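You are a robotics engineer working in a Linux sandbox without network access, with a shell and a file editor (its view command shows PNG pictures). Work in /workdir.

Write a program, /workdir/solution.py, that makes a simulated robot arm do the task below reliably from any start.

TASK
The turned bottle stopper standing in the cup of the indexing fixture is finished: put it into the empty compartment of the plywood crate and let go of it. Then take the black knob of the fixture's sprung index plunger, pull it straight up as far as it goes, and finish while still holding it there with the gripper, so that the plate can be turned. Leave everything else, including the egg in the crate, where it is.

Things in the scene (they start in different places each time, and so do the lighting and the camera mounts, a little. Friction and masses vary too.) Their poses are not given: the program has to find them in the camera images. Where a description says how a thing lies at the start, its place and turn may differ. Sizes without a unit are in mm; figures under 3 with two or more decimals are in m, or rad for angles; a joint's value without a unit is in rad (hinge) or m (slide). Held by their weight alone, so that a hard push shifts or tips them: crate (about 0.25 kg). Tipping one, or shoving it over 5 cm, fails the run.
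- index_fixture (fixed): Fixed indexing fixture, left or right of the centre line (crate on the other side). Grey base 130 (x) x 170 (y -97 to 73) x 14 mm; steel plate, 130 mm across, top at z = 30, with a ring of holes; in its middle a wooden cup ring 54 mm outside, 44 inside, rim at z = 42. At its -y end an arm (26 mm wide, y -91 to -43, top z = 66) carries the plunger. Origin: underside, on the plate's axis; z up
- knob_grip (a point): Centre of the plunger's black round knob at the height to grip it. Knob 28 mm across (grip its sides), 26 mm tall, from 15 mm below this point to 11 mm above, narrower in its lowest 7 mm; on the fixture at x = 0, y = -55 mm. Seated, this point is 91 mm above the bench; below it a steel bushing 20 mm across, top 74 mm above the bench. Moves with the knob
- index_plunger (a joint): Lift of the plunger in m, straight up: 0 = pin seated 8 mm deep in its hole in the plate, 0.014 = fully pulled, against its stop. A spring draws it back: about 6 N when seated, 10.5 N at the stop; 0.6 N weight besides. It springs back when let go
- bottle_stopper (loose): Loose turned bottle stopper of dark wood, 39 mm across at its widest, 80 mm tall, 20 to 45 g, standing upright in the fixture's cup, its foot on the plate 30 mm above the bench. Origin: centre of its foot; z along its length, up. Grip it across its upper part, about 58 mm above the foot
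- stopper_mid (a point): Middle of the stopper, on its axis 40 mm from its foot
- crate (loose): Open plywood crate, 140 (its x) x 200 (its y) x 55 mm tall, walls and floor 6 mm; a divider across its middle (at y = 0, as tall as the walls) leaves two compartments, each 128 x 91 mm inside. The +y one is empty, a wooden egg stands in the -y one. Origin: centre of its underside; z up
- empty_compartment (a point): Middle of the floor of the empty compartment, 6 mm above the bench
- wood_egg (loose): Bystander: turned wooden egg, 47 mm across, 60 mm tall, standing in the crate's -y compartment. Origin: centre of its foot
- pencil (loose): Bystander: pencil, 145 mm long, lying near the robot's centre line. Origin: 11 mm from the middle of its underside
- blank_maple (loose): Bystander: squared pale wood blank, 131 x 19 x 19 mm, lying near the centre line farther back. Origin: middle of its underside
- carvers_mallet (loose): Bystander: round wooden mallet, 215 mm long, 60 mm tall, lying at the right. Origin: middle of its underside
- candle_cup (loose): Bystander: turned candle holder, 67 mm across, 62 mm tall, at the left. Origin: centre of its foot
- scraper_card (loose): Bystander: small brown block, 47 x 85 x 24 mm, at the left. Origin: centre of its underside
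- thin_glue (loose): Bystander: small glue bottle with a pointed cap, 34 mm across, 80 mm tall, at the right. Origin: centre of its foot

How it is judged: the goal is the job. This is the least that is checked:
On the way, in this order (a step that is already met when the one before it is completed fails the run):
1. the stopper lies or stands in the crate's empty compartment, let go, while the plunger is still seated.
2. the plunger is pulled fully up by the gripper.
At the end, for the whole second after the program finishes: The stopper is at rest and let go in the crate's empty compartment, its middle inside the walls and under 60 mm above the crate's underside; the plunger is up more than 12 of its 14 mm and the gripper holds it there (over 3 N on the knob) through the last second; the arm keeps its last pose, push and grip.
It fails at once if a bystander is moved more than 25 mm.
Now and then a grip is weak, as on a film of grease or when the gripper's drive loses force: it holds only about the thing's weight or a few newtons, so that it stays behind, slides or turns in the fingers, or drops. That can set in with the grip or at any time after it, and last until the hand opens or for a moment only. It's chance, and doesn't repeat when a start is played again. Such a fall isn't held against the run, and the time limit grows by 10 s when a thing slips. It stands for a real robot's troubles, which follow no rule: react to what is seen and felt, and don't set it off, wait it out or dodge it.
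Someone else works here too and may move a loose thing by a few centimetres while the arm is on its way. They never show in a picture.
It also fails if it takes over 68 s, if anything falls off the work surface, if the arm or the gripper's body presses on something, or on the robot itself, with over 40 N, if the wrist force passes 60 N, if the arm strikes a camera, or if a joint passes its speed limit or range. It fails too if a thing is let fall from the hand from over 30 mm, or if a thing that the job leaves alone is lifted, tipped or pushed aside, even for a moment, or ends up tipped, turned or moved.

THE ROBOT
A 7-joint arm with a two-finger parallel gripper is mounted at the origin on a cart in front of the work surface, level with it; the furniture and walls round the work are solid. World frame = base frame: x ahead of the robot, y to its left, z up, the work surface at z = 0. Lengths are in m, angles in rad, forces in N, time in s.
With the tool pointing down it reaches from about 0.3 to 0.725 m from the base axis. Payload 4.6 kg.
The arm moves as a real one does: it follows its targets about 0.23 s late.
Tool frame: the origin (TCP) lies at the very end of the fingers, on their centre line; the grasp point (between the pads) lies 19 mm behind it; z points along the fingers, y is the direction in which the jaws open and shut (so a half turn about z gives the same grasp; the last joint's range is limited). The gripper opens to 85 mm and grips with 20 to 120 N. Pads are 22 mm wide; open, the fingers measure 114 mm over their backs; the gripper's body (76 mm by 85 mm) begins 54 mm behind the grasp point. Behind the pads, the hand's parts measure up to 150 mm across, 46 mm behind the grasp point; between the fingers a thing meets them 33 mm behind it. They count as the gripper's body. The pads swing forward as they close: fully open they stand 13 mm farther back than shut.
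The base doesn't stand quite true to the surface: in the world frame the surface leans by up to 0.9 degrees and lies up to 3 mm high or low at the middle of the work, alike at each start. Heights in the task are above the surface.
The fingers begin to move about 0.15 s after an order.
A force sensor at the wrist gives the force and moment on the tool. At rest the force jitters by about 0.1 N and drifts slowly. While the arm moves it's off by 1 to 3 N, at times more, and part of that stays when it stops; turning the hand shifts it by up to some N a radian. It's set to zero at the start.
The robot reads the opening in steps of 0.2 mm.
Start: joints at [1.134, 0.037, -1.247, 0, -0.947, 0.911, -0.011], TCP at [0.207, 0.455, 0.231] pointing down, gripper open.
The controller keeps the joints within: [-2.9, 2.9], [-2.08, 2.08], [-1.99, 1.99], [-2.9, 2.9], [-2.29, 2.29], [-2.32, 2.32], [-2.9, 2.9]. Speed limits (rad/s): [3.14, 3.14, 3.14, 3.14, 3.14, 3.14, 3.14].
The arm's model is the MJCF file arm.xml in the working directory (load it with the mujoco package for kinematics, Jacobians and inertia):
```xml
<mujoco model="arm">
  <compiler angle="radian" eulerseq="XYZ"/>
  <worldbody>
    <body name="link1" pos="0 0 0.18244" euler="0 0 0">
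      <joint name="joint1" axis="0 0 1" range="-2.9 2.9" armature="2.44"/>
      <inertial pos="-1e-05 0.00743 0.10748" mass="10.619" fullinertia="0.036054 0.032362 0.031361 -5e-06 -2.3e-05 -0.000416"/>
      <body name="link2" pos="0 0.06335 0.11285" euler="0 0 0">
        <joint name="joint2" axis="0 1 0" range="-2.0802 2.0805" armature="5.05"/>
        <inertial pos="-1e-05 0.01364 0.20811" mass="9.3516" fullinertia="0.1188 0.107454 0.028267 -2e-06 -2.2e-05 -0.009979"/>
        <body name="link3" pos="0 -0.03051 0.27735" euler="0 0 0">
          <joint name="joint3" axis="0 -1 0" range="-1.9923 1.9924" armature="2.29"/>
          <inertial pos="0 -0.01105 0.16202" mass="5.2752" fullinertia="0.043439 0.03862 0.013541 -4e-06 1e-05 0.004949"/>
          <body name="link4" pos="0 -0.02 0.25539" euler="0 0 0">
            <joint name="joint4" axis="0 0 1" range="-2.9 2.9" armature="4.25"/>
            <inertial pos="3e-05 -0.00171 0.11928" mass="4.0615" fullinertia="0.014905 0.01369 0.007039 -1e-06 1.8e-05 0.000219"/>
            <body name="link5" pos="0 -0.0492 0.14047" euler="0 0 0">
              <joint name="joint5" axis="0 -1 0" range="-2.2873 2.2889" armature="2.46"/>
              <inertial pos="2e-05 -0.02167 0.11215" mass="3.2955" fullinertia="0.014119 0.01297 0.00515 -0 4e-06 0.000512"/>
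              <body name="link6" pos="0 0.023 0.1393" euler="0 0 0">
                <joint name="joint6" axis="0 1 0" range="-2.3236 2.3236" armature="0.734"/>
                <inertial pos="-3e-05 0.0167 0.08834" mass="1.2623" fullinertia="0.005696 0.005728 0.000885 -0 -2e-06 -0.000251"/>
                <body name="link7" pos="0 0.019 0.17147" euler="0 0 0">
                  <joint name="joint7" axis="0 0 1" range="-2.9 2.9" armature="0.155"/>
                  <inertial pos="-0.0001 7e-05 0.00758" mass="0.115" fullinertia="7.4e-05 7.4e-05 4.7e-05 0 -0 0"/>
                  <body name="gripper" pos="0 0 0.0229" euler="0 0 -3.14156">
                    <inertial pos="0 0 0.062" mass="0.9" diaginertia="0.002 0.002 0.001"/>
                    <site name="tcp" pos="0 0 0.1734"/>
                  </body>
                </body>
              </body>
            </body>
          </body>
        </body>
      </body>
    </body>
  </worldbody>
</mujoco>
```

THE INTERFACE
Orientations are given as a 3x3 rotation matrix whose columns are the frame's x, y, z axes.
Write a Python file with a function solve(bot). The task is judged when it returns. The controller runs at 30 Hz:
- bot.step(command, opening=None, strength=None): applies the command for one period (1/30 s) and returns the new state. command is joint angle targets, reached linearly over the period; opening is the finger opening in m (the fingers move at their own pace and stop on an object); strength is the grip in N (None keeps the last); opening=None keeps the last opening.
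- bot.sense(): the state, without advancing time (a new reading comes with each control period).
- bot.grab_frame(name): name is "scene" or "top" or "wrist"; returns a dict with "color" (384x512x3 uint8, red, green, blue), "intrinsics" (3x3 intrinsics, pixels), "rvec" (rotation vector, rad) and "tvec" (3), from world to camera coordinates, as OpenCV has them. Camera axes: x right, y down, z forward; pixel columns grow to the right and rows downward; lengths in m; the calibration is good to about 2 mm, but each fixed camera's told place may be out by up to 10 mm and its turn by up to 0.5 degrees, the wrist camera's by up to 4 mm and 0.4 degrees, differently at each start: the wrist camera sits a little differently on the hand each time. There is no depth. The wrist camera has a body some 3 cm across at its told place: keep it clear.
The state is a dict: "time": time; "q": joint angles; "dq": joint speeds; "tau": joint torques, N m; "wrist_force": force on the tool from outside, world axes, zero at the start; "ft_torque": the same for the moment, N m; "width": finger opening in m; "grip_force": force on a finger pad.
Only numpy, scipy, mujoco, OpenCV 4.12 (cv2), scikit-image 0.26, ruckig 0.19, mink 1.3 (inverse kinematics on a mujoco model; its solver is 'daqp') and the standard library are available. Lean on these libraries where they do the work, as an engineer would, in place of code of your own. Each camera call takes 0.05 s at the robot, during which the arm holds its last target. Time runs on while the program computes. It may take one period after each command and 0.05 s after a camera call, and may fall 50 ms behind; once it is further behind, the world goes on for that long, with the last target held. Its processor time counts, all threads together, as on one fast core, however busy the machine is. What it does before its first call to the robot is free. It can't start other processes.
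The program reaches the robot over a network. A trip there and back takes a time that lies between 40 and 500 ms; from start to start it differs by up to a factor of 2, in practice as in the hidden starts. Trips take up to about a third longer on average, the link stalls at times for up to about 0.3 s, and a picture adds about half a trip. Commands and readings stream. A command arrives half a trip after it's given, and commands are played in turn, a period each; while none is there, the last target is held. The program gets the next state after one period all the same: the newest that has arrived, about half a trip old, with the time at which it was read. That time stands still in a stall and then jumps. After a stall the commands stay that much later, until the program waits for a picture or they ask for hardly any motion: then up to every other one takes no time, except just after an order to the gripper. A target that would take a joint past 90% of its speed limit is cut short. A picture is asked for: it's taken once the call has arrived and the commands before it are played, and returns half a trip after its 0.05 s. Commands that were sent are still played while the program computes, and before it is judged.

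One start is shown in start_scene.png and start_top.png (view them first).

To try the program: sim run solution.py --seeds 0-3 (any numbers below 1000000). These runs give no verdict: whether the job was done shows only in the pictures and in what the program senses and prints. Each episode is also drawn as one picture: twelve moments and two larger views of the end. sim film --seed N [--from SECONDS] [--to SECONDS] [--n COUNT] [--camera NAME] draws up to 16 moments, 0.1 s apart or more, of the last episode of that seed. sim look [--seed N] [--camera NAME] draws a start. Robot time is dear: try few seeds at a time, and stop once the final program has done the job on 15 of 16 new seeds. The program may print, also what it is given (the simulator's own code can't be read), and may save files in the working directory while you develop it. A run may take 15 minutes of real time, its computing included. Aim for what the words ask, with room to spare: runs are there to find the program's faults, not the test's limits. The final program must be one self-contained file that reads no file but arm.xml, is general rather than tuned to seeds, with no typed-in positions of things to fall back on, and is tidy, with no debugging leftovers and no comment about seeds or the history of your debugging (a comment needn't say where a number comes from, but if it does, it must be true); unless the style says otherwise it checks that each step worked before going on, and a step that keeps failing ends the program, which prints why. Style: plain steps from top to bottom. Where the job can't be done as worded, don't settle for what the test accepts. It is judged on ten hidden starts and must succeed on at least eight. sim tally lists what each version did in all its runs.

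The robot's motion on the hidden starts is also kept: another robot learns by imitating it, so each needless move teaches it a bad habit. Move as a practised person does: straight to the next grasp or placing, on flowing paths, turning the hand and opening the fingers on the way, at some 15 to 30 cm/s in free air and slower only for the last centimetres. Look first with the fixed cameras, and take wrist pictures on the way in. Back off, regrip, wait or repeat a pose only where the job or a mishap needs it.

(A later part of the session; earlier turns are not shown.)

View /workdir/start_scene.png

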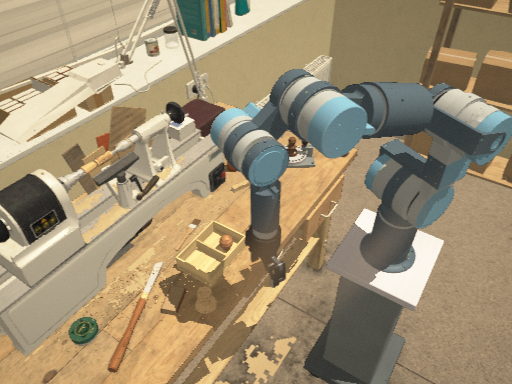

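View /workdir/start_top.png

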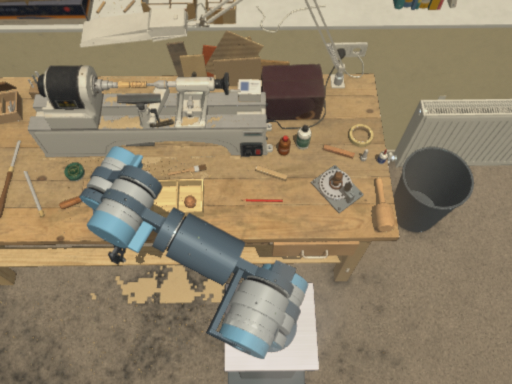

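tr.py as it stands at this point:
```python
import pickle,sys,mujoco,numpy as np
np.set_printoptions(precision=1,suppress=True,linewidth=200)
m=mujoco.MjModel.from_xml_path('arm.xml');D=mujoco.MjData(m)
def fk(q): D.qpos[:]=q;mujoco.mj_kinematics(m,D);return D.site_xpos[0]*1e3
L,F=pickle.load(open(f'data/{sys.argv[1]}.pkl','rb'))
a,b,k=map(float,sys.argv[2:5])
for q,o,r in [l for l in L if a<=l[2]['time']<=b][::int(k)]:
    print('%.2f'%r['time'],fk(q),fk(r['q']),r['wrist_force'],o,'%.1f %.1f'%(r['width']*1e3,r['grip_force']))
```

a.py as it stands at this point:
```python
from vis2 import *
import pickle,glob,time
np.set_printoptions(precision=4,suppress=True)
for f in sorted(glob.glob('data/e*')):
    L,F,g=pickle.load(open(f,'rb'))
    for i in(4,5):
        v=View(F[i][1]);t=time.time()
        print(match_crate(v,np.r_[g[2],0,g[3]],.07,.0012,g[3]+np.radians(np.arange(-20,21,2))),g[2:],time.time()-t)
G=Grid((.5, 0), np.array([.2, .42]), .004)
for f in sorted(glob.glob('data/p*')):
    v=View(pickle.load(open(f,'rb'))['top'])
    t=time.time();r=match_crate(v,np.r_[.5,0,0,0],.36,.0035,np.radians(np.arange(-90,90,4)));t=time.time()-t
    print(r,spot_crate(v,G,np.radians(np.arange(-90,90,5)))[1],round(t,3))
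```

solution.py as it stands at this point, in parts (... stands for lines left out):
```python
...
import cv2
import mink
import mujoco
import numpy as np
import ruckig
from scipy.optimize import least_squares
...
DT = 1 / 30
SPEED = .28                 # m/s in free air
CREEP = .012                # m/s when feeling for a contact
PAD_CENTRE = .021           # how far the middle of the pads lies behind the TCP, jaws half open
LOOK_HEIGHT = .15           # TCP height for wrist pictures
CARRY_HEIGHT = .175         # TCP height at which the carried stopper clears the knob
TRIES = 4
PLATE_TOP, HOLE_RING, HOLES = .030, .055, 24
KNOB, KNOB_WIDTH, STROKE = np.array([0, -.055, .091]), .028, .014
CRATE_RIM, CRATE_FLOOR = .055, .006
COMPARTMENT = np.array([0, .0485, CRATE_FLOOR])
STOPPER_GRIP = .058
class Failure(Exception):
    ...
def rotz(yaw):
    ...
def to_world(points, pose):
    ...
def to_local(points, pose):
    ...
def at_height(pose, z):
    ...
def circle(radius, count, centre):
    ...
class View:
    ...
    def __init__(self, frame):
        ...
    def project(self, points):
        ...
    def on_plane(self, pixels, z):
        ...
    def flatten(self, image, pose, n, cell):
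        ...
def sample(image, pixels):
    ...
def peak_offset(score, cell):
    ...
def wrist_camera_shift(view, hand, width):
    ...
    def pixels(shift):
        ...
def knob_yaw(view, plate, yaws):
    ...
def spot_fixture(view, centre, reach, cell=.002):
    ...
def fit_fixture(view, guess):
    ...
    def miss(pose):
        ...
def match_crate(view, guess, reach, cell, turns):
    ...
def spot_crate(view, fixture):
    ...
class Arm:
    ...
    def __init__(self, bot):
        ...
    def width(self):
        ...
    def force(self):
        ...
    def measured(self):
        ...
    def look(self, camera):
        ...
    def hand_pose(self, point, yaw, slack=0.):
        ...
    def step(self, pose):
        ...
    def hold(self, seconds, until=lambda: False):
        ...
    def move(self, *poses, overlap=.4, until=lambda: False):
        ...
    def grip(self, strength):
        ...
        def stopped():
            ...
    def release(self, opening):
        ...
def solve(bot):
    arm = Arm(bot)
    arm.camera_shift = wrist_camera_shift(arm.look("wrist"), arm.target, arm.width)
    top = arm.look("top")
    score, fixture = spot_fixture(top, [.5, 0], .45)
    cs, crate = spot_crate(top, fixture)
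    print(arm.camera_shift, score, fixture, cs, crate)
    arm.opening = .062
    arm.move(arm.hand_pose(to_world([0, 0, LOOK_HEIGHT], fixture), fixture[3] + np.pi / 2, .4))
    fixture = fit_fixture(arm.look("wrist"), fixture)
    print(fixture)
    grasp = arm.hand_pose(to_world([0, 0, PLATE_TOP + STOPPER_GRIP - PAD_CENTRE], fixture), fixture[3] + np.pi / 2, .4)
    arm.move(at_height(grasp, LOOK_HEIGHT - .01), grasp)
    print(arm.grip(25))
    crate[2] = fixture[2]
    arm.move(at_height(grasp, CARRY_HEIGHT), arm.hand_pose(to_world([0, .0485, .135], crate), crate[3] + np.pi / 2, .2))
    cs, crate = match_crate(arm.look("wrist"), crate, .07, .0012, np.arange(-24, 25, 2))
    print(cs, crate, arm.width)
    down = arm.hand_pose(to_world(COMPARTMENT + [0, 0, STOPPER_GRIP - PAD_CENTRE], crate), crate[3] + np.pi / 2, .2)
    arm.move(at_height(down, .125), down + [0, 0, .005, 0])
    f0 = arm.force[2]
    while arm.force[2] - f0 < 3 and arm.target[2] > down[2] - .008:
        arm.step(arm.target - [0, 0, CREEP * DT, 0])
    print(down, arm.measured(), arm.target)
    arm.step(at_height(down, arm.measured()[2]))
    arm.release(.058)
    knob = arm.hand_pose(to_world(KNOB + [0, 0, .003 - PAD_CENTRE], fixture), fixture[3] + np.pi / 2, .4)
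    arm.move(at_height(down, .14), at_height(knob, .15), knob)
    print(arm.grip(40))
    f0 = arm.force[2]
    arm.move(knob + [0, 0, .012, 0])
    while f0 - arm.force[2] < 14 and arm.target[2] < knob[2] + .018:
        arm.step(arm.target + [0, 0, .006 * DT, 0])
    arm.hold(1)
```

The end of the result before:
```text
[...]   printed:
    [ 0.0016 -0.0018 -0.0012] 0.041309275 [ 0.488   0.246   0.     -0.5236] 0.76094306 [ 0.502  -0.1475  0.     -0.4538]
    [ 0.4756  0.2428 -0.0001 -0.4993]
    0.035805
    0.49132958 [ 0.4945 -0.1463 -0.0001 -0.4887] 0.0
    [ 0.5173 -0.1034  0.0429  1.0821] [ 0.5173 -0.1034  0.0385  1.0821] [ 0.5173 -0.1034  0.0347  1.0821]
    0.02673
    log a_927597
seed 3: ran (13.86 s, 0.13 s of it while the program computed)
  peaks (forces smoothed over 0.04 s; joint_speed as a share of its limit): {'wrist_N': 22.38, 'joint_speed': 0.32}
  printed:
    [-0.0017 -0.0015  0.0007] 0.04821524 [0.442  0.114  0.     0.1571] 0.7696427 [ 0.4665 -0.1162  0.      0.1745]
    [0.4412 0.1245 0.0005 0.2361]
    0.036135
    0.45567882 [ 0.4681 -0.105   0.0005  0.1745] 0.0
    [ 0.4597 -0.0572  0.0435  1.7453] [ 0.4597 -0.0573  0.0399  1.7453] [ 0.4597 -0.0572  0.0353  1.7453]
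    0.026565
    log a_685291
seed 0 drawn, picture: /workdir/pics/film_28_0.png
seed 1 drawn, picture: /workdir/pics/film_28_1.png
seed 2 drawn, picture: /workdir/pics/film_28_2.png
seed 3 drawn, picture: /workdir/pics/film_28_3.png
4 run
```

```bash
cd /workdir; python tr.py a_927597 3.2 7 2; echo; python tr.py a_685291 3.6 7 2; echo; python tr.py a_096389 9.0 11 2;echo; python tr.py a_096389 12.8 17 2
```

View /workdir/pics/film_28_2.png

View /workdir/pics/film_28_3.png

```text
3.21 [475.6 242.8  67.3] [476.7 243.  104. ] [-0.2 -0.9 -0.2] 0.062 62.0 0.0
3.27 [475.6 242.8  66.9] [476.3 243.   93.4] [-0.1 -0.3 -1.1] 0.062 62.0 0.0
3.33 [475.6 242.8  66.9] [476.  242.9  85.5] [ 0.4 -0.6 -0.3] 0.0 62.0 0.0
3.42 [475.6 242.8  66.9] [475.7 242.8  77.3] [ 0.1 -0.3 -0.5] 0.0 62.0 0.0
3.48 [475.6 242.8  66.9] [475.7 242.8  73.3] [-0.1 -0.1 -0.1] 0.0 62.0 0.0
3.55 [475.6 242.8  66.9] [475.7 242.8  70.9] [ 0.2 -0.4  0.1] 0.0 62.0 0.0
3.62 [475.6 242.8  66.9] [475.7 242.9  69.4] [-0.1 -0.5  0.3] 0.0 53.8 0.0
3.68 [475.6 242.8  66.9] [475.8 242.9  68.5] [-0.2 -0.8  0.3] 0.0 43.9 0.0
3.75 [475.6 242.8  66.9] [476.  243.   68.1] [-0.5 -2.3 18.4] 0.0 35.8 23.5
3.82 [475.6 242.8  66.9] [476.1 243.   68.2] [-2.8 -2.  17.3] 0.0 35.8 23.6
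3.88 [475.6 242.8  66.9] [476.1 243.1  68.2] [-2.7 -1.8 17.2] 0.0 35.8 23.6
3.94 [475.6 242.8  67.9] [476.2 243.1  67.9] [-0.4  0.3  5.7] 0.0 35.6 26.6
4.01 [475.6 242.8  71.5] [476.1 243.   67.6] [ 0.5 -0.2  2.5] 0.0 36.3 11.5
4.08 [475.6 242.8  79. ] [475.9 243.   67.4] [ 0.4 -0.4  2. ] 0.0 36.5 9.6
4.14 [475.6 242.8  90.5] [475.9 243.   67.4] [ 0.1 -0.3  1.9] 0.0 36.5 9.2
4.21 [475.6 242.8 105.4] [475.8 242.9  68. ] [-0.1  0.2 -0. ] 0.0 36.5 8.0
4.28 [475.6 242.8 121.9] [475.4 242.7  71.9] [ 0.7  0.1 -0.4] 0.0 36.5 2.6
4.34 [475.6 242.7 138.3] [475.4 242.7  77.8] [ 0.6 -0.2 -0.6] 0.0 35.6 5.4
4.41 [475.8 241.6 152.7] [475.6 242.8  87.4] [-0.8 -0.2 -0.4] 0.0 34.2 8.7
4.48 [476.3 237.6 163.3] [476.1 243.  101.3] [-0.4  0.   4.9] 0.0 27.7 9.1
4.54 [477.4 229.8 169.5] [476.4 243.2 113.4] [-0.6 -0.4  0.1] 0.0 18.5 0.0
4.62 [479.  218.  171.3] [476.4 242.9 128.9] [ 0.2 -0.6  1.2] 0.0 6.3 0.0
4.67 [481.2 202.6 170.3] [476.7 241.5 140.2] [-0.   0.2  1.3] 0.0 0.2 0.0
4.75 [483.6 184.8 168.3] [477.3 237.  152. ] [0.1 0.6 0.6] 0.0 0.0 0.0
4.81 [486.1 166.5 166.2] [478.1 231.  158.6] [0.5 1.5 0.1] 0.0 0.0 0.0
4.88 [488.6 148.1 164.1] [479.6 221.1 163.4] [0.5 0.  0.7] 0.0 0.0 0.0
4.94 [491.2 129.7 161.9] [481.5 208.6 166.2] [0.3 0.1 0.2] 0.0 0.0 0.0
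5.01 [493.7 111.4 159.8] [483.3 193.8 166.9] [-0.1 -0.5 -1. ] 0.0 0.0 0.0
5.08 [496.2  93.  157.7] [485.7 177.7 166.4] [ 0.3  0.2 -0.6] 0.0 0.0 0.0
5.14 [498.7  74.6 155.6] [488.1 160.7 165.3] [-0.6 -0.7  0. ] 0.0 0.0 0.0
5.21 [501.2  56.2 153.4] [490.6 143.2 163.7] [-0.1 -0.8 -1. ] 0.0 0.0 0.0
5.28 [503.8  37.9 151.3] [493.1 125.3 162. ] [0.4 0.2 0.4] 0.0 0.0 0.0
5.34 [506.3  19.5 149.2] [495.7 107.2 160. ] [-0.2  0.1 -0.3] 0.0 0.0 0.0
5.41 [508.8   1.1 147.1] [498.2  89.1 158. ] [-1.   1.2 -0.1] 0.0 0.0 0.0
5.48 [511.3 -17.3 144.9] [500.8  68.5 155.7] [-0.6  0.8 -0.6] 0.0 0.0 0.0
5.54 [513.9 -35.6 142.8] [502.6  52.5 154.1] [-1.4 -0.2  0.6] 0.0 0.0 0.0
5.61 [516.4 -53.9 140.7] [505.1  34.3 152.1] [-0.4  0.5  0.4] 0.0 0.0 0.0
5.67 [518.7 -70.8 138.7] [507.4  16.  149.7] [ 0.5 -0.5 -0.5] 0.0 0.0 0.0
5.74 [520.6 -84.8 137.1] [509.5  -2.3 147.2] [ 0.7 -0.6  0.2] 0.0 0.0 0.0
5.82 [522.  -94.8 136. ] [512.3 -22.7 144.7] [ 0.3 -0.3 -0.8] 0.0 0.0 0.0
5.88 [ 522.8 -100.9  135.3] [515.1 -40.3 142.7] [ 0.8 -1.8 -0.1] 0.0 0.0 0.0
5.95 [ 523.2 -103.5  135. ] [517.3 -56.5 140.8] [-0.3 -0.7 -0.7] 0.0 0.0 0.0
6.00 [ 523.2 -103.9  134.9] [518.6 -67.3 139.6] [ 0.  -1.  -0.4] 0.0 0.0 0.0
6.32 [ 523.2 -103.9  134.9] [522.6 -99.8 135.6] [ 0.2 -0.7 -0.1] 0.0 0.0 0.0
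6.38 [ 522.7 -103.9  134.1] [ 522.8 -101.4  135.3] [-0.1 -0.3 -0.3] 0.0 0.0 0.0
6.45 [ 521.2 -103.8  131.4] [ 523.  -102.3  135.2] [-0.  -0.3  0.2] 0.0 0.0 0.0
6.53 [ 519.2 -103.6  126.7] [ 523.  -102.9  135.1] [-0.1 -0.5 -0.4] 0.0 0.0 0.0
6.59 [ 517.7 -103.5  119.8] [ 522.8 -103.2  134.9] [-0.1 -0.2  0.2] 0.0 0.0 0.0
6.65 [ 517.3 -103.4  110.7] [ 522.4 -103.4  133.7] [-0.1 -0.4 -0.3] 0.0 0.0 0.0
6.72 [ 517.3 -103.4   99. ] [ 521.4 -103.5  130.8] [ 0.5  0.5 -0. ] 0.0 0.0 0.0
6.79 [ 517.3 -103.4   85.6] [ 520.  -103.5  126.5] [0.6 0.3 0.3] 0.0 0.0 0.0
6.86 [ 517.3 -103.4   72.3] [ 519.1 -103.5  120.5] [0.3 0.1 0.7] 0.0 0.0 0.0
6.92 [ 517.3 -103.4   60.9] [ 518.7 -103.5  112.7] [ 0.4 -0.2  1.6] 0.0 0.0 0.0
6.98 [ 517.3 -103.4   53.1] [ 518.5 -103.6  104.1] [ 0.5 -0.7  1. ] 0.0 0.0 0.0

3.61 [441.2 124.5  67.5] [441.3 124.3  83.6] [-0.9  0.2 -1. ] 0.0 62.0 0.0
3.67 [441.2 124.5  67.5] [441.2 124.4  78.2] [-0.8 -0.  -0.6] 0.0 62.0 0.0
3.74 [441.2 124.5  67.5] [441.2 124.4  73.7] [-0.4  0.5 -0.1] 0.0 62.0 0.0
3.81 [441.2 124.5  67.5] [441.2 124.5  71.3] [-0.3  0.5 -0.5] 0.0 62.0 0.0
3.87 [441.2 124.5  67.5] [441.3 124.5  70. ] [-1.   0.4 -0.5] 0.0 54.9 0.0
3.94 [441.2 124.5  67.5] [441.3 124.5  69. ] [-0.9  0.5 -0.4] 0.0 43.9 0.0
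4.02 [441.2 124.5  67.5] [441.4 124.6  68.6] [-3.6 -0.2 23. ] 0.0 36.1 23.6
4.06 [441.2 124.5  67.5] [441.5 124.6  68.6] [-4.6 -0.7 21.7] 0.0 36.1 23.4
4.15 [441.2 124.5  67.5] [441.5 124.6  68.6] [-4.5 -0.7 21.8] 0.0 36.1 23.4
4.21 [441.2 124.5  68.5] [441.6 124.6  68.5] [-1.3  0.1  5.6] 0.0 36.0 26.6
4.28 [441.2 124.5  72.1] [441.6 124.6  68.1] [-0.4  0.1  1.2] 0.0 37.0 7.3
4.34 [441.2 124.5  79.6] [441.4 124.6  67.8] [-0.8  0.2 -0.2] 0.0 37.6 0.9
4.41 [441.2 124.5  91.1] [441.4 124.6  67.8] [-0.8  0.3 -0.3] 0.0 37.6 0.6
4.47 [441.2 124.5 106. ] [441.4 124.6  68.2] [-0.6  0.5 -0.6] 0.0 37.6 0.4
4.54 [441.2 124.5 122.4] [441.2 124.5  70.9] [-1.   0.5 -1.1] 0.0 37.5 0.2
4.61 [441.2 124.4 138.8] [441.  124.5  76.7] [-0.3  0.3 -0.9] 0.0 36.6 0.4
4.67 [441.3 123.2 153. ] [441.1 124.5  85.5] [-0.7  0.2 -1. ] 0.0 35.5 0.5
4.75 [441.6 119.2 163.1] [441.5 124.6  98.6] [-0.2  0.1 -0.9] 0.0 32.2 0.0
4.81 [442.3 111.3 168.4] [441.8 124.7 110.2] [-0.6  0.6 -1.3] 0.0 22.9 0.0
4.88 [443.4  99.5 169.1] [442.  124.7 124.1] [-0.3  1.5 -1. ] 0.0 12.2 0.0
4.94 [444.7  84.1 166.7] [442.3 123.5 137.3] [-1.4  0.7 -0.5] 0.0 1.5 0.0
5.01 [446.2  66.5 163.1] [442.6 120.3 148.3] [-0.2  0.6  0.3] 0.0 0.0 0.0
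5.08 [447.8  48.3 159.4] [443.1 114.4 156.1] [0.6 0.  0.4] 0.0 0.0 0.0
5.14 [449.4  30.1 155.7] [443.8 105.3 160.6] [-0.6  0.8  0.5] 0.0 0.0 0.0
5.21 [451.   11.8 151.9] [445.   93.5 162.5] [-1.1  0.1 -0.3] 0.0 0.0 0.0
5.28 [452.6  -6.4 148.2] [446.3  79.4 162.7] [-0.4  0.4 -0.4] 0.0 0.0 0.0
5.33 [454.2 -24.3 144.6] [447.5  65.8 161.4] [-0.1  0.7 -0.1] 0.0 0.0 0.0
5.42 [455.6 -40.3 141.3] [449.2  45.  158.3] [-0.3  0.7  0. ] 0.0 0.0 0.0
5.47 [456.7 -53.  138.7] [450.2  29.8 155.8] [-0.9  0.6 -1. ] 0.0 0.0 0.0
5.54 [457.5 -61.7 136.9] [451.9  12.4 152.8] [ 0.4  0.  -1.6] 0.0 0.0 0.0
5.61 [457.9 -66.6 135.9] [453.5  -4.8 149.5] [-0.1 -0.4 -0.1] 0.0 0.0 0.0
5.67 [458.  -68.3 135.5] [454.7 -18.9 146.7] [-0.7 -0.3  0.4] 0.0 0.0 0.0
5.75 [458.1 -68.5 135.5] [456.  -36.2 143.2] [ 0.  -0.   0.1] 0.0 0.0 0.0
6.06 [458.1 -68.3 135.3] [457.5 -64.7 136.5] [-0.9 -0.1  0.1] 0.0 0.0 0.0
6.13 [458.3 -66.8 133.9] [457.7 -66.2 136.1] [-0.5  0.2 -0.2] 0.0 0.0 0.0
6.20 [458.8 -63.8 130.8] [457.7 -67.  135.8] [-0.5  0.  -0. ] 0.0 0.0 0.0
6.28 [459.3 -60.4 125.5] [458.  -67.4 135.6] [-0.5 -0.  -0.4] 0.0 0.0 0.0
6.33 [459.6 -58.  117.5] [458.3 -67.5 135.4] [-0.6 -0.1 -0.2] 0.0 0.0 0.0
6.38 [459.7 -57.3 107.3] [458.6 -67.  134.7] [-0.3  0.1 -0.1] 0.0 0.0 0.0
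6.47 [459.7 -57.2  94.8] [459.  -64.8 131.3] [-0.8 -0.4  0.2] 0.0 0.0 0.0
6.53 [459.7 -57.2  81.4] [459.2 -63.2 128.2] [-1.2  0.2 -0. ] 0.0 0.0 0.0
6.60 [459.7 -57.2  68.6] [459.6 -61.  121.4] [-0.3  0.3  1.2] 0.0 0.0 0.0
6.67 [459.7 -57.2  58.3] [459.8 -59.4 112. ] [-0.6  0.7  0.2] 0.0 0.0 0.0
6.72 [459.7 -57.2  51.8] [460.  -58.8 104.4] [ 0.   0.7 -0.3] 0.0 0.0 0.0
6.79 [459.7 -57.2  49.1] [460.1 -58.2  93.4] [-0.2  0.5 -1. ] 0.0 0.0 0.0
6.86 [459.7 -57.2  48.5] [460.1 -57.8  82.1] [-0.5  0.8 -1.2] 0.0 0.0 0.0
6.93 [459.7 -57.2  48.1] [459.9 -57.5  70.7] [-0.2  0.  -0.9] 0.0 0.0 0.0
6.99 [459.7 -57.2  47.3] [459.8 -57.4  63.7] [ 0.3 -0.2 -1.3] 0.0 0.0 0.0

9.02 [488.  250.6  47.3] [487.8 251.3  81.7] [ 0.7  0.2 -1.3] 0.0 35.6 24.9
9.08 [488.  250.6  46.9] [487.8 251.   71.2] [ 1.1  0.4 -1. ] 0.0 35.6 24.9
9.15 [488.  250.6  46.1] [487.8 250.8  62.9] [ 1.1  0.9 -0.2] 0.0 35.6 24.9
9.22 [488.  250.6  45.3] [487.8 250.7  57. ] [ 1.   1.1 -0.3] 0.0 35.6 24.9
9.29 [488.  250.6  44.5] [487.9 250.7  52.8] [ 0.7  1.9 -0.6] 0.0 35.6 24.9
9.35 [488.  250.6  43.7] [488.  250.7  50.6] [ 0.6  0.8 -0.4] 0.0 35.6 24.9
9.42 [488.  250.6  42.9] [488.1 250.7  48.8] [ 0.7  1.2 -0.6] 0.0 35.6 24.9
9.48 [488.  250.6  42.1] [488.1 250.7  47.3] [ 0.9  1.  -0.4] 0.0 35.6 24.9
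9.55 [488.  250.6  41.3] [488.1 250.6  46.1] [ 1.1  1.3 -0.2] 0.0 35.6 24.9
9.62 [488.  250.6  40.5] [488.1 250.6  45. ] [0.8 1.2 0. ] 0.0 35.6 24.9
9.68 [488.  250.6  39.7] [488.1 250.6  44.1] [ 1.   1.  -0.2] 0.0 35.6 24.9
9.75 [488.  250.6  43.8] [488.3 250.7  43.8] [-3.9  1.5 19. ] 0.0 35.6 27.4
9.82 [488.  250.6  43.8] [488.5 250.8  43.7] [-7.9  1.1 32.1] 0.058 35.6 29.1
9.88 [488.  250.6  43.8] [488.6 250.9  43.6] [-10.6   0.8  40.2] 0.058 35.6 30.2
9.93 [488.  250.6  43.8] [488.6 250.9  43.6] [-10.7   1.   39.7] 0.058 35.6 30.1
10.01 [488.  250.6  43.8] [488.6 250.9  43.6] [-10.9   0.8  36.1] 0.058 35.6 29.7
10.08 [488.  250.6  43.8] [488.6 250.8  43.3] [1.  0.9 0.4] 0.058 43.9 0.0
10.15 [488.  250.6  43.9] [488.6 250.8  43.3] [0.8 1.  0.3] 0.058 53.8 0.0
10.22 [488.  250.6  44.8] [488.6 250.8  43.3] [ 1.   1.  -0.1] 0.058 57.9 0.0
10.28 [488.  250.6  48.5] [488.6 250.8  43.3] [ 0.9  1.  -0. ] 0.058 57.9 0.0
10.36 [488.  250.6  56. ] [488.3 250.7  43.2] [0.9 1.  0.3] 0.058 57.9 0.0
10.43 [488.  250.6  67.4] [487.8 250.4  43.3] [0.9 1.1 0.1] 0.058 57.9 0.0
10.48 [488.  250.6  81.8] [487.5 250.3  44.2] [ 1.2  1.  -0. ] 0.058 57.9 0.0
10.55 [488.  250.6  97.3] [487.5 250.3  47.4] [ 0.9  0.6 -1. ] 0.058 57.9 0.0
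10.62 [488.1 250.1 112.2] [487.6 250.3  53.2] [ 1.6  0.9 -1.2] 0.058 57.9 0.0
10.68 [488.6 247.5 124.8] [487.8 250.4  61.8] [ 0.3  0.1 -0.4] 0.058 57.9 0.0
10.74 [489.8 241.4 133.7] [488.1 250.6  71.4] [ 1.   1.1 -0.7] 0.058 57.9 0.0
10.82 [491.8 231.3 138.6] [488.5 250.6  87.2] [0.1 2.3 0.1] 0.058 57.9 0.0
10.88 [494.6 217.4 140.5] [488.9 249.9  98.6] [ 0.7  1.  -0.1] 0.058 57.9 0.0
10.95 [497.9 200.5 141. ] [489.5 247.7 110.6] [1.1 2.3 1.4] 0.058 57.9 0.0

12.82 [ 587.1 -248.9  111.3] [ 580.6 -213.   148.7] [2.  1.7 0.7] 0.058 58.1 0.0
12.89 [ 587.1 -248.9   97.9] [ 583.  -226.2  145.1] [2.2 1.5 0.5] 0.058 58.1 0.0
12.95 [ 587.1 -248.9   86.2] [ 584.  -233.6  140. ] [1.5 2.  1.7] 0.058 58.1 0.0
13.03 [ 587.1 -248.9   78. ] [ 585.4 -240.2  130.7] [0.7 2.2 1.1] 0.058 58.1 0.0
13.08 [ 587.1 -248.9   73.7] [ 586.5 -243.5  121.7] [1.2 2.9 0.3] 0.058 58.1 0.0
13.16 [ 587.1 -248.9   72.4] [ 586.9 -245.8  108.9] [0.6 2.4 0.3] 0.058 58.1 0.0
13.22 [ 587.1 -248.9   72.3] [ 586.9 -246.8   99.3] [2.4 1.8 0.6] 0.058 58.1 0.0
13.29 [ 587.1 -248.9   72.3] [ 586.9 -247.5   89.2] [ 1.6  2.9 -0.4] 0.0 58.1 0.0
13.35 [ 587.1 -248.9   72.3] [ 586.9 -247.9   83.6] [ 1.8  2.3 -0.5] 0.0 58.1 0.0
13.42 [ 587.1 -248.9   72.3] [ 587.  -248.2   79.3] [ 1.1  2.1 -0.4] 0.0 58.1 0.0
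13.48 [ 587.1 -248.9   72.3] [ 587.1 -248.4   76.6] [ 1.1  2.2 -0.1] 0.0 58.1 0.0
13.56 [ 587.1 -248.9   72.3] [ 587.2 -248.6   74.9] [1.4 2.4 0.1] 0.0 48.5 0.0
13.62 [ 587.1 -248.9   72.3] [ 587.2 -248.7   74.1] [ 1.2  2.3 -0.4] 0.0 39.8 0.0
13.68 [ 587.1 -248.9   72.3] [ 587.3 -248.8   73.5] [5.2 5.4 4.1] 0.0 29.9 3.7
13.76 [ 587.1 -248.9   72.3] [ 588.4 -248.5   73.7] [-1.4  9.6 16.8] 0.0 26.7 41.7
13.82 [ 587.1 -248.9   72.3] [ 588.4 -248.5   73.7] [-1.1  9.8 16.4] 0.0 26.7 41.8
13.88 [ 587.1 -248.9   72.6] [ 588.4 -248.5   73.7] [-1.1  9.6 16.8] 0.0 26.7 41.8
13.95 [ 587.1 -248.9   74.6] [ 588.4 -248.5   73.7] [-1.2  9.6 16.8] 0.0 26.7 41.8
14.03 [ 587.1 -248.9   78.3] [ 588.4 -248.5   73.7] [-0.8  9.4 16.5] 0.0 26.7 41.8
14.08 [ 587.1 -248.9   82. ] [ 588.4 -248.5   73.7] [-1.1  9.8 16.8] 0.0 26.7 41.8
14.15 [ 587.1 -248.9   84. ] [ 588.4 -248.5   73.8] [ 0.5  9.  15.1] 0.0 26.7 41.6
14.22 [ 587.1 -248.9   84.3] [ 588.3 -248.4   74. ] [ 6.7  6.4 -7.2] 0.0 26.6 39.8
14.28 [ 587.1 -248.9   84.3] [ 588.2 -248.4   75.1] [ 8.2  6.  -7.3] 0.0 26.6 39.8
14.35 [ 587.1 -248.9   84.3] [ 588.2 -248.4   77.3] [ 8.5  5.9 -7.6] 0.0 26.6 39.8
14.42 [ 587.1 -248.9   84.3] [ 588.3 -248.4   79.2] [ 8.4  6.4 -8.8] 0.0 26.6 39.8
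14.48 [ 587.1 -248.9   84.3] [ 588.3 -248.4   80.5] [ 8.6  6.8 -9.3] 0.0 26.6 39.8
14.55 [ 587.1 -248.9   84.3] [ 588.3 -248.4   81.3] [ 9.1  6.7 -9.4] 0.0 26.6 39.9
14.62 [ 587.1 -248.9   84.3] [ 588.3 -248.4   81.7] [ 9.5  6.8 -9.6] 0.0 26.6 39.9
14.68 [ 587.1 -248.9   84.3] [ 588.3 -248.4   82. ] [ 9.6  6.8 -9.5] 0.0 26.6 39.9
14.76 [ 587.1 -248.9   84.3] [ 588.3 -248.4   82.2] [ 9.8  7.  -9.7] 0.0 26.6 39.9
14.82 [ 587.1 -248.9   84.3] [ 588.3 -248.4   82.3] [ 9.7  6.4 -9.7] 0.0 26.6 39.9
14.88 [ 587.1 -248.9   84.3] [ 588.3 -248.4   82.4] [ 9.9  6.8 -9.7] 0.0 26.6 39.9
14.95 [ 587.1 -248.9   84.3] [ 588.3 -248.4   82.4] [ 9.9  6.7 -9.7] 0.0 26.6 39.9
15.03 [ 587.1 -248.9   84.3] [ 588.3 -248.4   82.4] [ 9.9  6.5 -9.7] 0.0 26.6 39.9
15.09 [ 587.1 -248.9   84.3] [ 588.3 -248.4   82.4] [ 9.8  6.6 -9.5] 0.0 26.6 39.9
15.15 [ 587.1 -248.9   84.3] [ 588.3 -248.4   82.4] [ 9.7  6.6 -9.9] 0.0 26.6 39.9
15.22 [ 587.1 -248.9   84.3] [ 588.3 -248.4   82.4] [ 9.7  6.9 -9.7] 0.0 26.6 39.9
```

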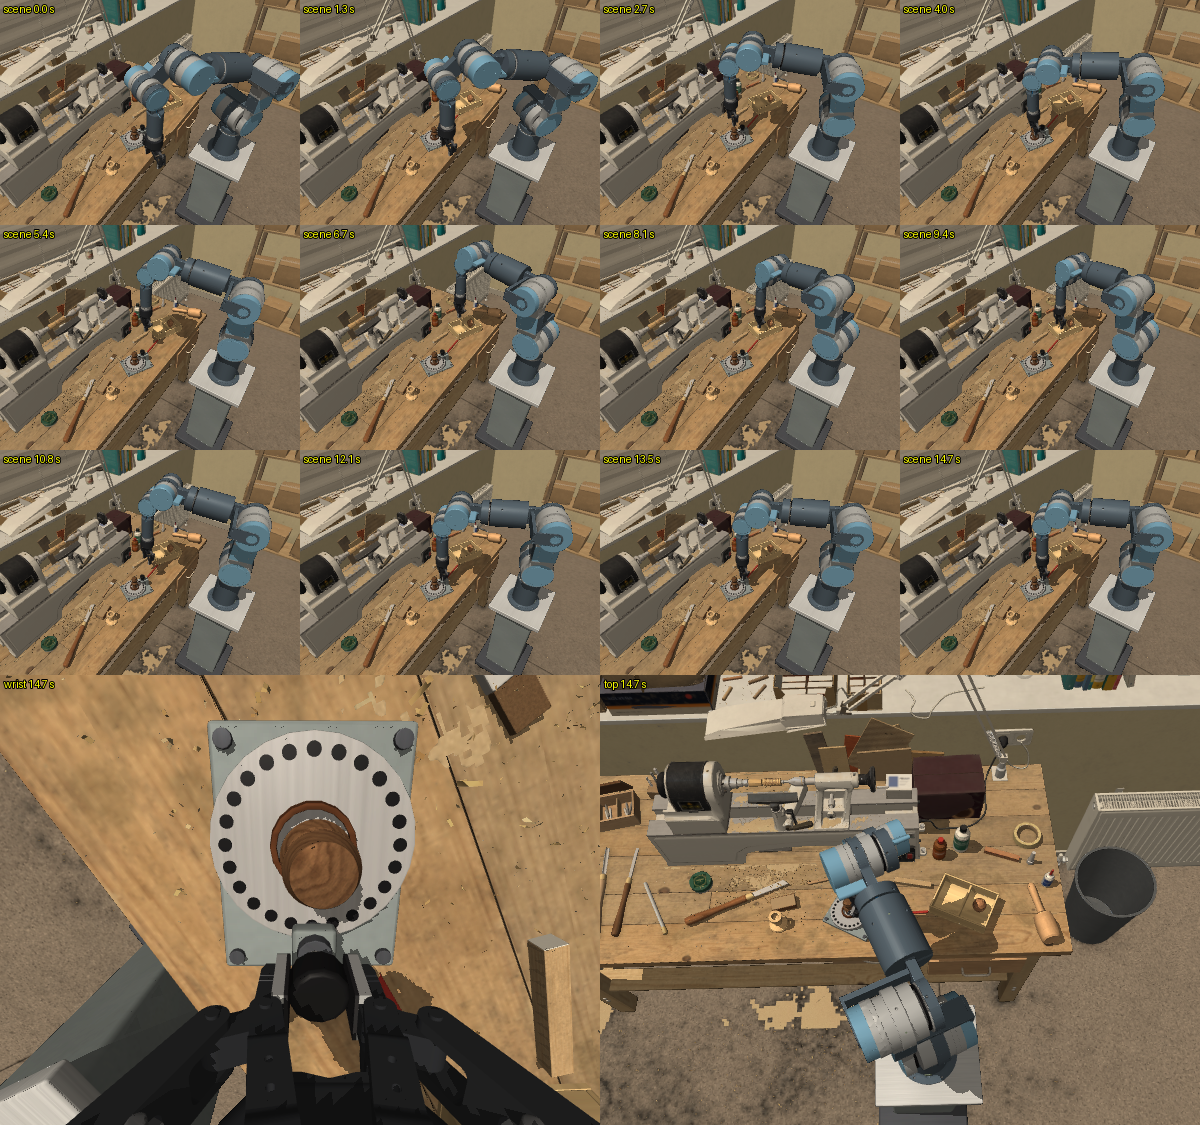

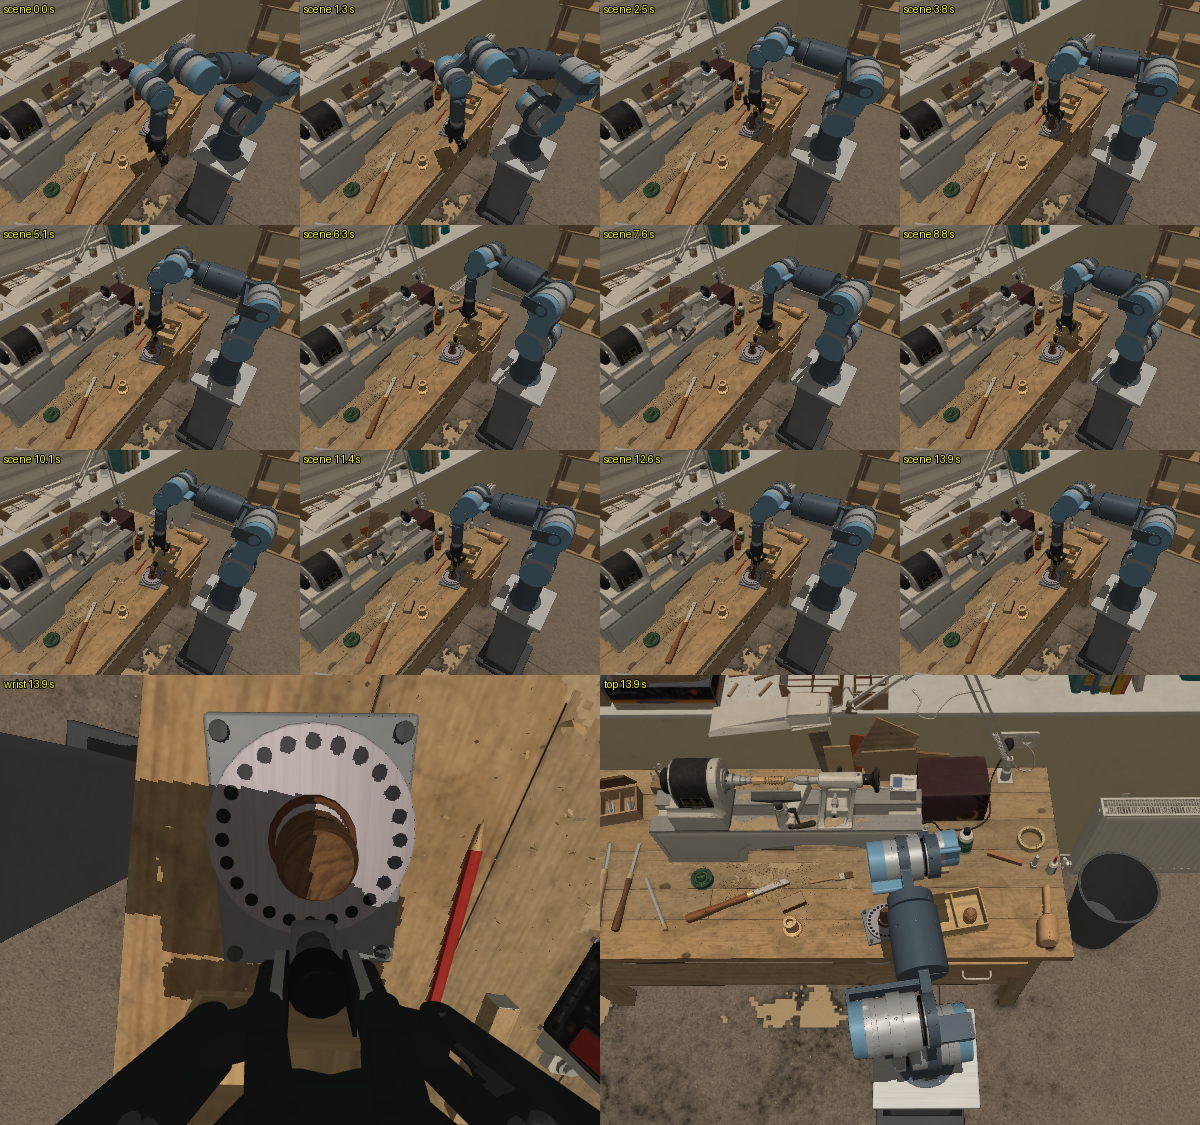

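```bash
cd /workdir; python - <<'E'
s=open('solution.py').read()
a=s.index("    arm.move(at_height(grasp, CARRY_HEIGHT)")
s=s[:a]+'''    goal=arm.hand_pose(to_world([0, .0485, .135], crate), crate[3] + np.pi / 2, .2)
    arm.move(at_height(grasp, CARRY_HEIGHT), goal, until=lambda: arm.width<.02)
    p=arm.measured(); print(p)
    arm.look("wrist")
    arm.opening=.062
    arm.move(at_height(p,.22))
    arm.look("wrist");arm.look("top")
    arm.move(at_height(p,.15))
    arm.look("wrist")
'''
open('dev.py','w').write(s+open('wrap.py').read()+'''
_TAG='d'
def _INJECT(s,o):
    if not hasattr(s,'k'): s.k=34+int(s.F[1][1]['color'].sum())%24; print(s.k)
    return .05 if s.grips==1 and o==0 and s.k<s.n<s.k+5 else o
''')
E
sim run dev.py --seeds 4-9 | grep -v -e drawn -e printed
cat > a.py <<'E'
import pickle,glob,cv2,numpy as np
rows=[]
for f in sorted(glob.glob('data/d_*')):
    L,F=pickle.load(open(f,'rb'));print(f)
    rows.append(np.hstack([F[i][1]['color'] for i in (3,4,6,5)]))
cv2.imwrite('m.png',np.vstack(rows)[...,::-1])
E
python a.py
```

View /workdir/m.png

```text
seed 4: ran (9.43 s, 0.09 s of it while the program computed)
  peaks (forces smoothed over 0.04 s; joint_speed as a share of its limit): {'wrist_N': 16.54, 'joint_speed': 0.22}
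    [-0.0021 -0.0015 -0.004 ] 0.044505615 [ 0.432   0.26    0.     -0.2618] 0.5534383 [ 0.5676 -0.2546  0.     -0.3142]
    52
    [ 0.4438  0.2632  0.     -0.1542]
    0.035805
    [ 0.5324 -0.0349  0.1505  1.3149]
    log d_166547
seed 5: ran (10.5 s, 0.09 s of it while the program computed)
  peaks (forces smoothed over 0.04 s; joint_speed as a share of its limit): {'wrist_N': 18.48, 'joint_speed': 0.27}
    [-0.004  -0.0023 -0.0026] 0.046716835 [ 0.428  -0.276   0.     -0.3142] 0.6181264 [ 0.5036  0.111   0.     -0.1047]
    41
    [ 0.4344 -0.2724  0.0011 -0.2096]
    0.035805
    [ 0.4679 -0.0862  0.1591  1.4074]
    log d_925445
seed 6: ran (9.12 s, 0.1 s of it while the program computed)
  peaks (forces smoothed over 0.04 s; joint_speed as a share of its limit): {'wrist_N': 23.98, 'joint_speed': 0.28}
    [-0.0015 -0.0026  0.002 ] 0.042272862 [0.458 0.154 0.    0.   ] 0.66802037 [ 0.5853 -0.2198  0.     -0.1745]
    39
    [0.4554 0.1558 0.0002 0.0876]
    0.036135
    [ 0.529  -0.016   0.1546  1.5204]
    log d_802347
seed 7: ran (10.16 s, 0.09 s of it while the program computed)
  peaks (forces smoothed over 0.04 s; joint_speed as a share of its limit): {'wrist_N': 23.53, 'joint_speed': 0.25}
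    [-0.0014 -0.0003  0.0001] 0.049709074 [ 0.486  -0.094   0.     -0.2094] 0.7729509 [0.526  0.1496 0.     0.3142]
    43
    [ 0.4769 -0.0975  0.0005 -0.06  ]
    0.03597
    [0.5024 0.1135 0.147  1.7813]
    log d_829003
seed 8: ran (8.87 s, 0.09 s of it while the program computed)
  peaks (forces smoothed over 0.04 s; joint_speed as a share of its limit): {'wrist_N': 23.08, 'joint_speed': 0.32}
    [-0.0004  0.0001  0.0002] 0.04306135 [0.482  0.312  0.     0.1571] 0.7626713 [ 0.4964 -0.283   0.     -0.1047]
    34
    [ 0.4815  0.3179 -0.0009  0.2785]
    0.035805
    [0.4864 0.2129 0.1675 1.7768]
    log d_342231
seed 9: ran (10.58 s, 0.09 s of it while the program computed)
  peaks (forces smoothed over 0.04 s; joint_speed as a share of its limit): {'wrist_N': 22.33, 'joint_speed': 0.3}
    [-0.0015 -0.003  -0.    ] 0.04671605 [ 0.43   -0.242   0.     -0.1047] 0.5858855 [0.4476 0.2215 0.     0.384 ]
    50
    [ 0.4185 -0.2419  0.0014  0.0399]
    0.036135
    [0.4252 0.0401 0.1543 1.8022]
    log d_467040
6 run
data/d_166547.pkl
data/d_342231.pkl
data/d_467040.pkl
data/d_802347.pkl
data/d_829003.pkl
data/d_925445.pkl
```

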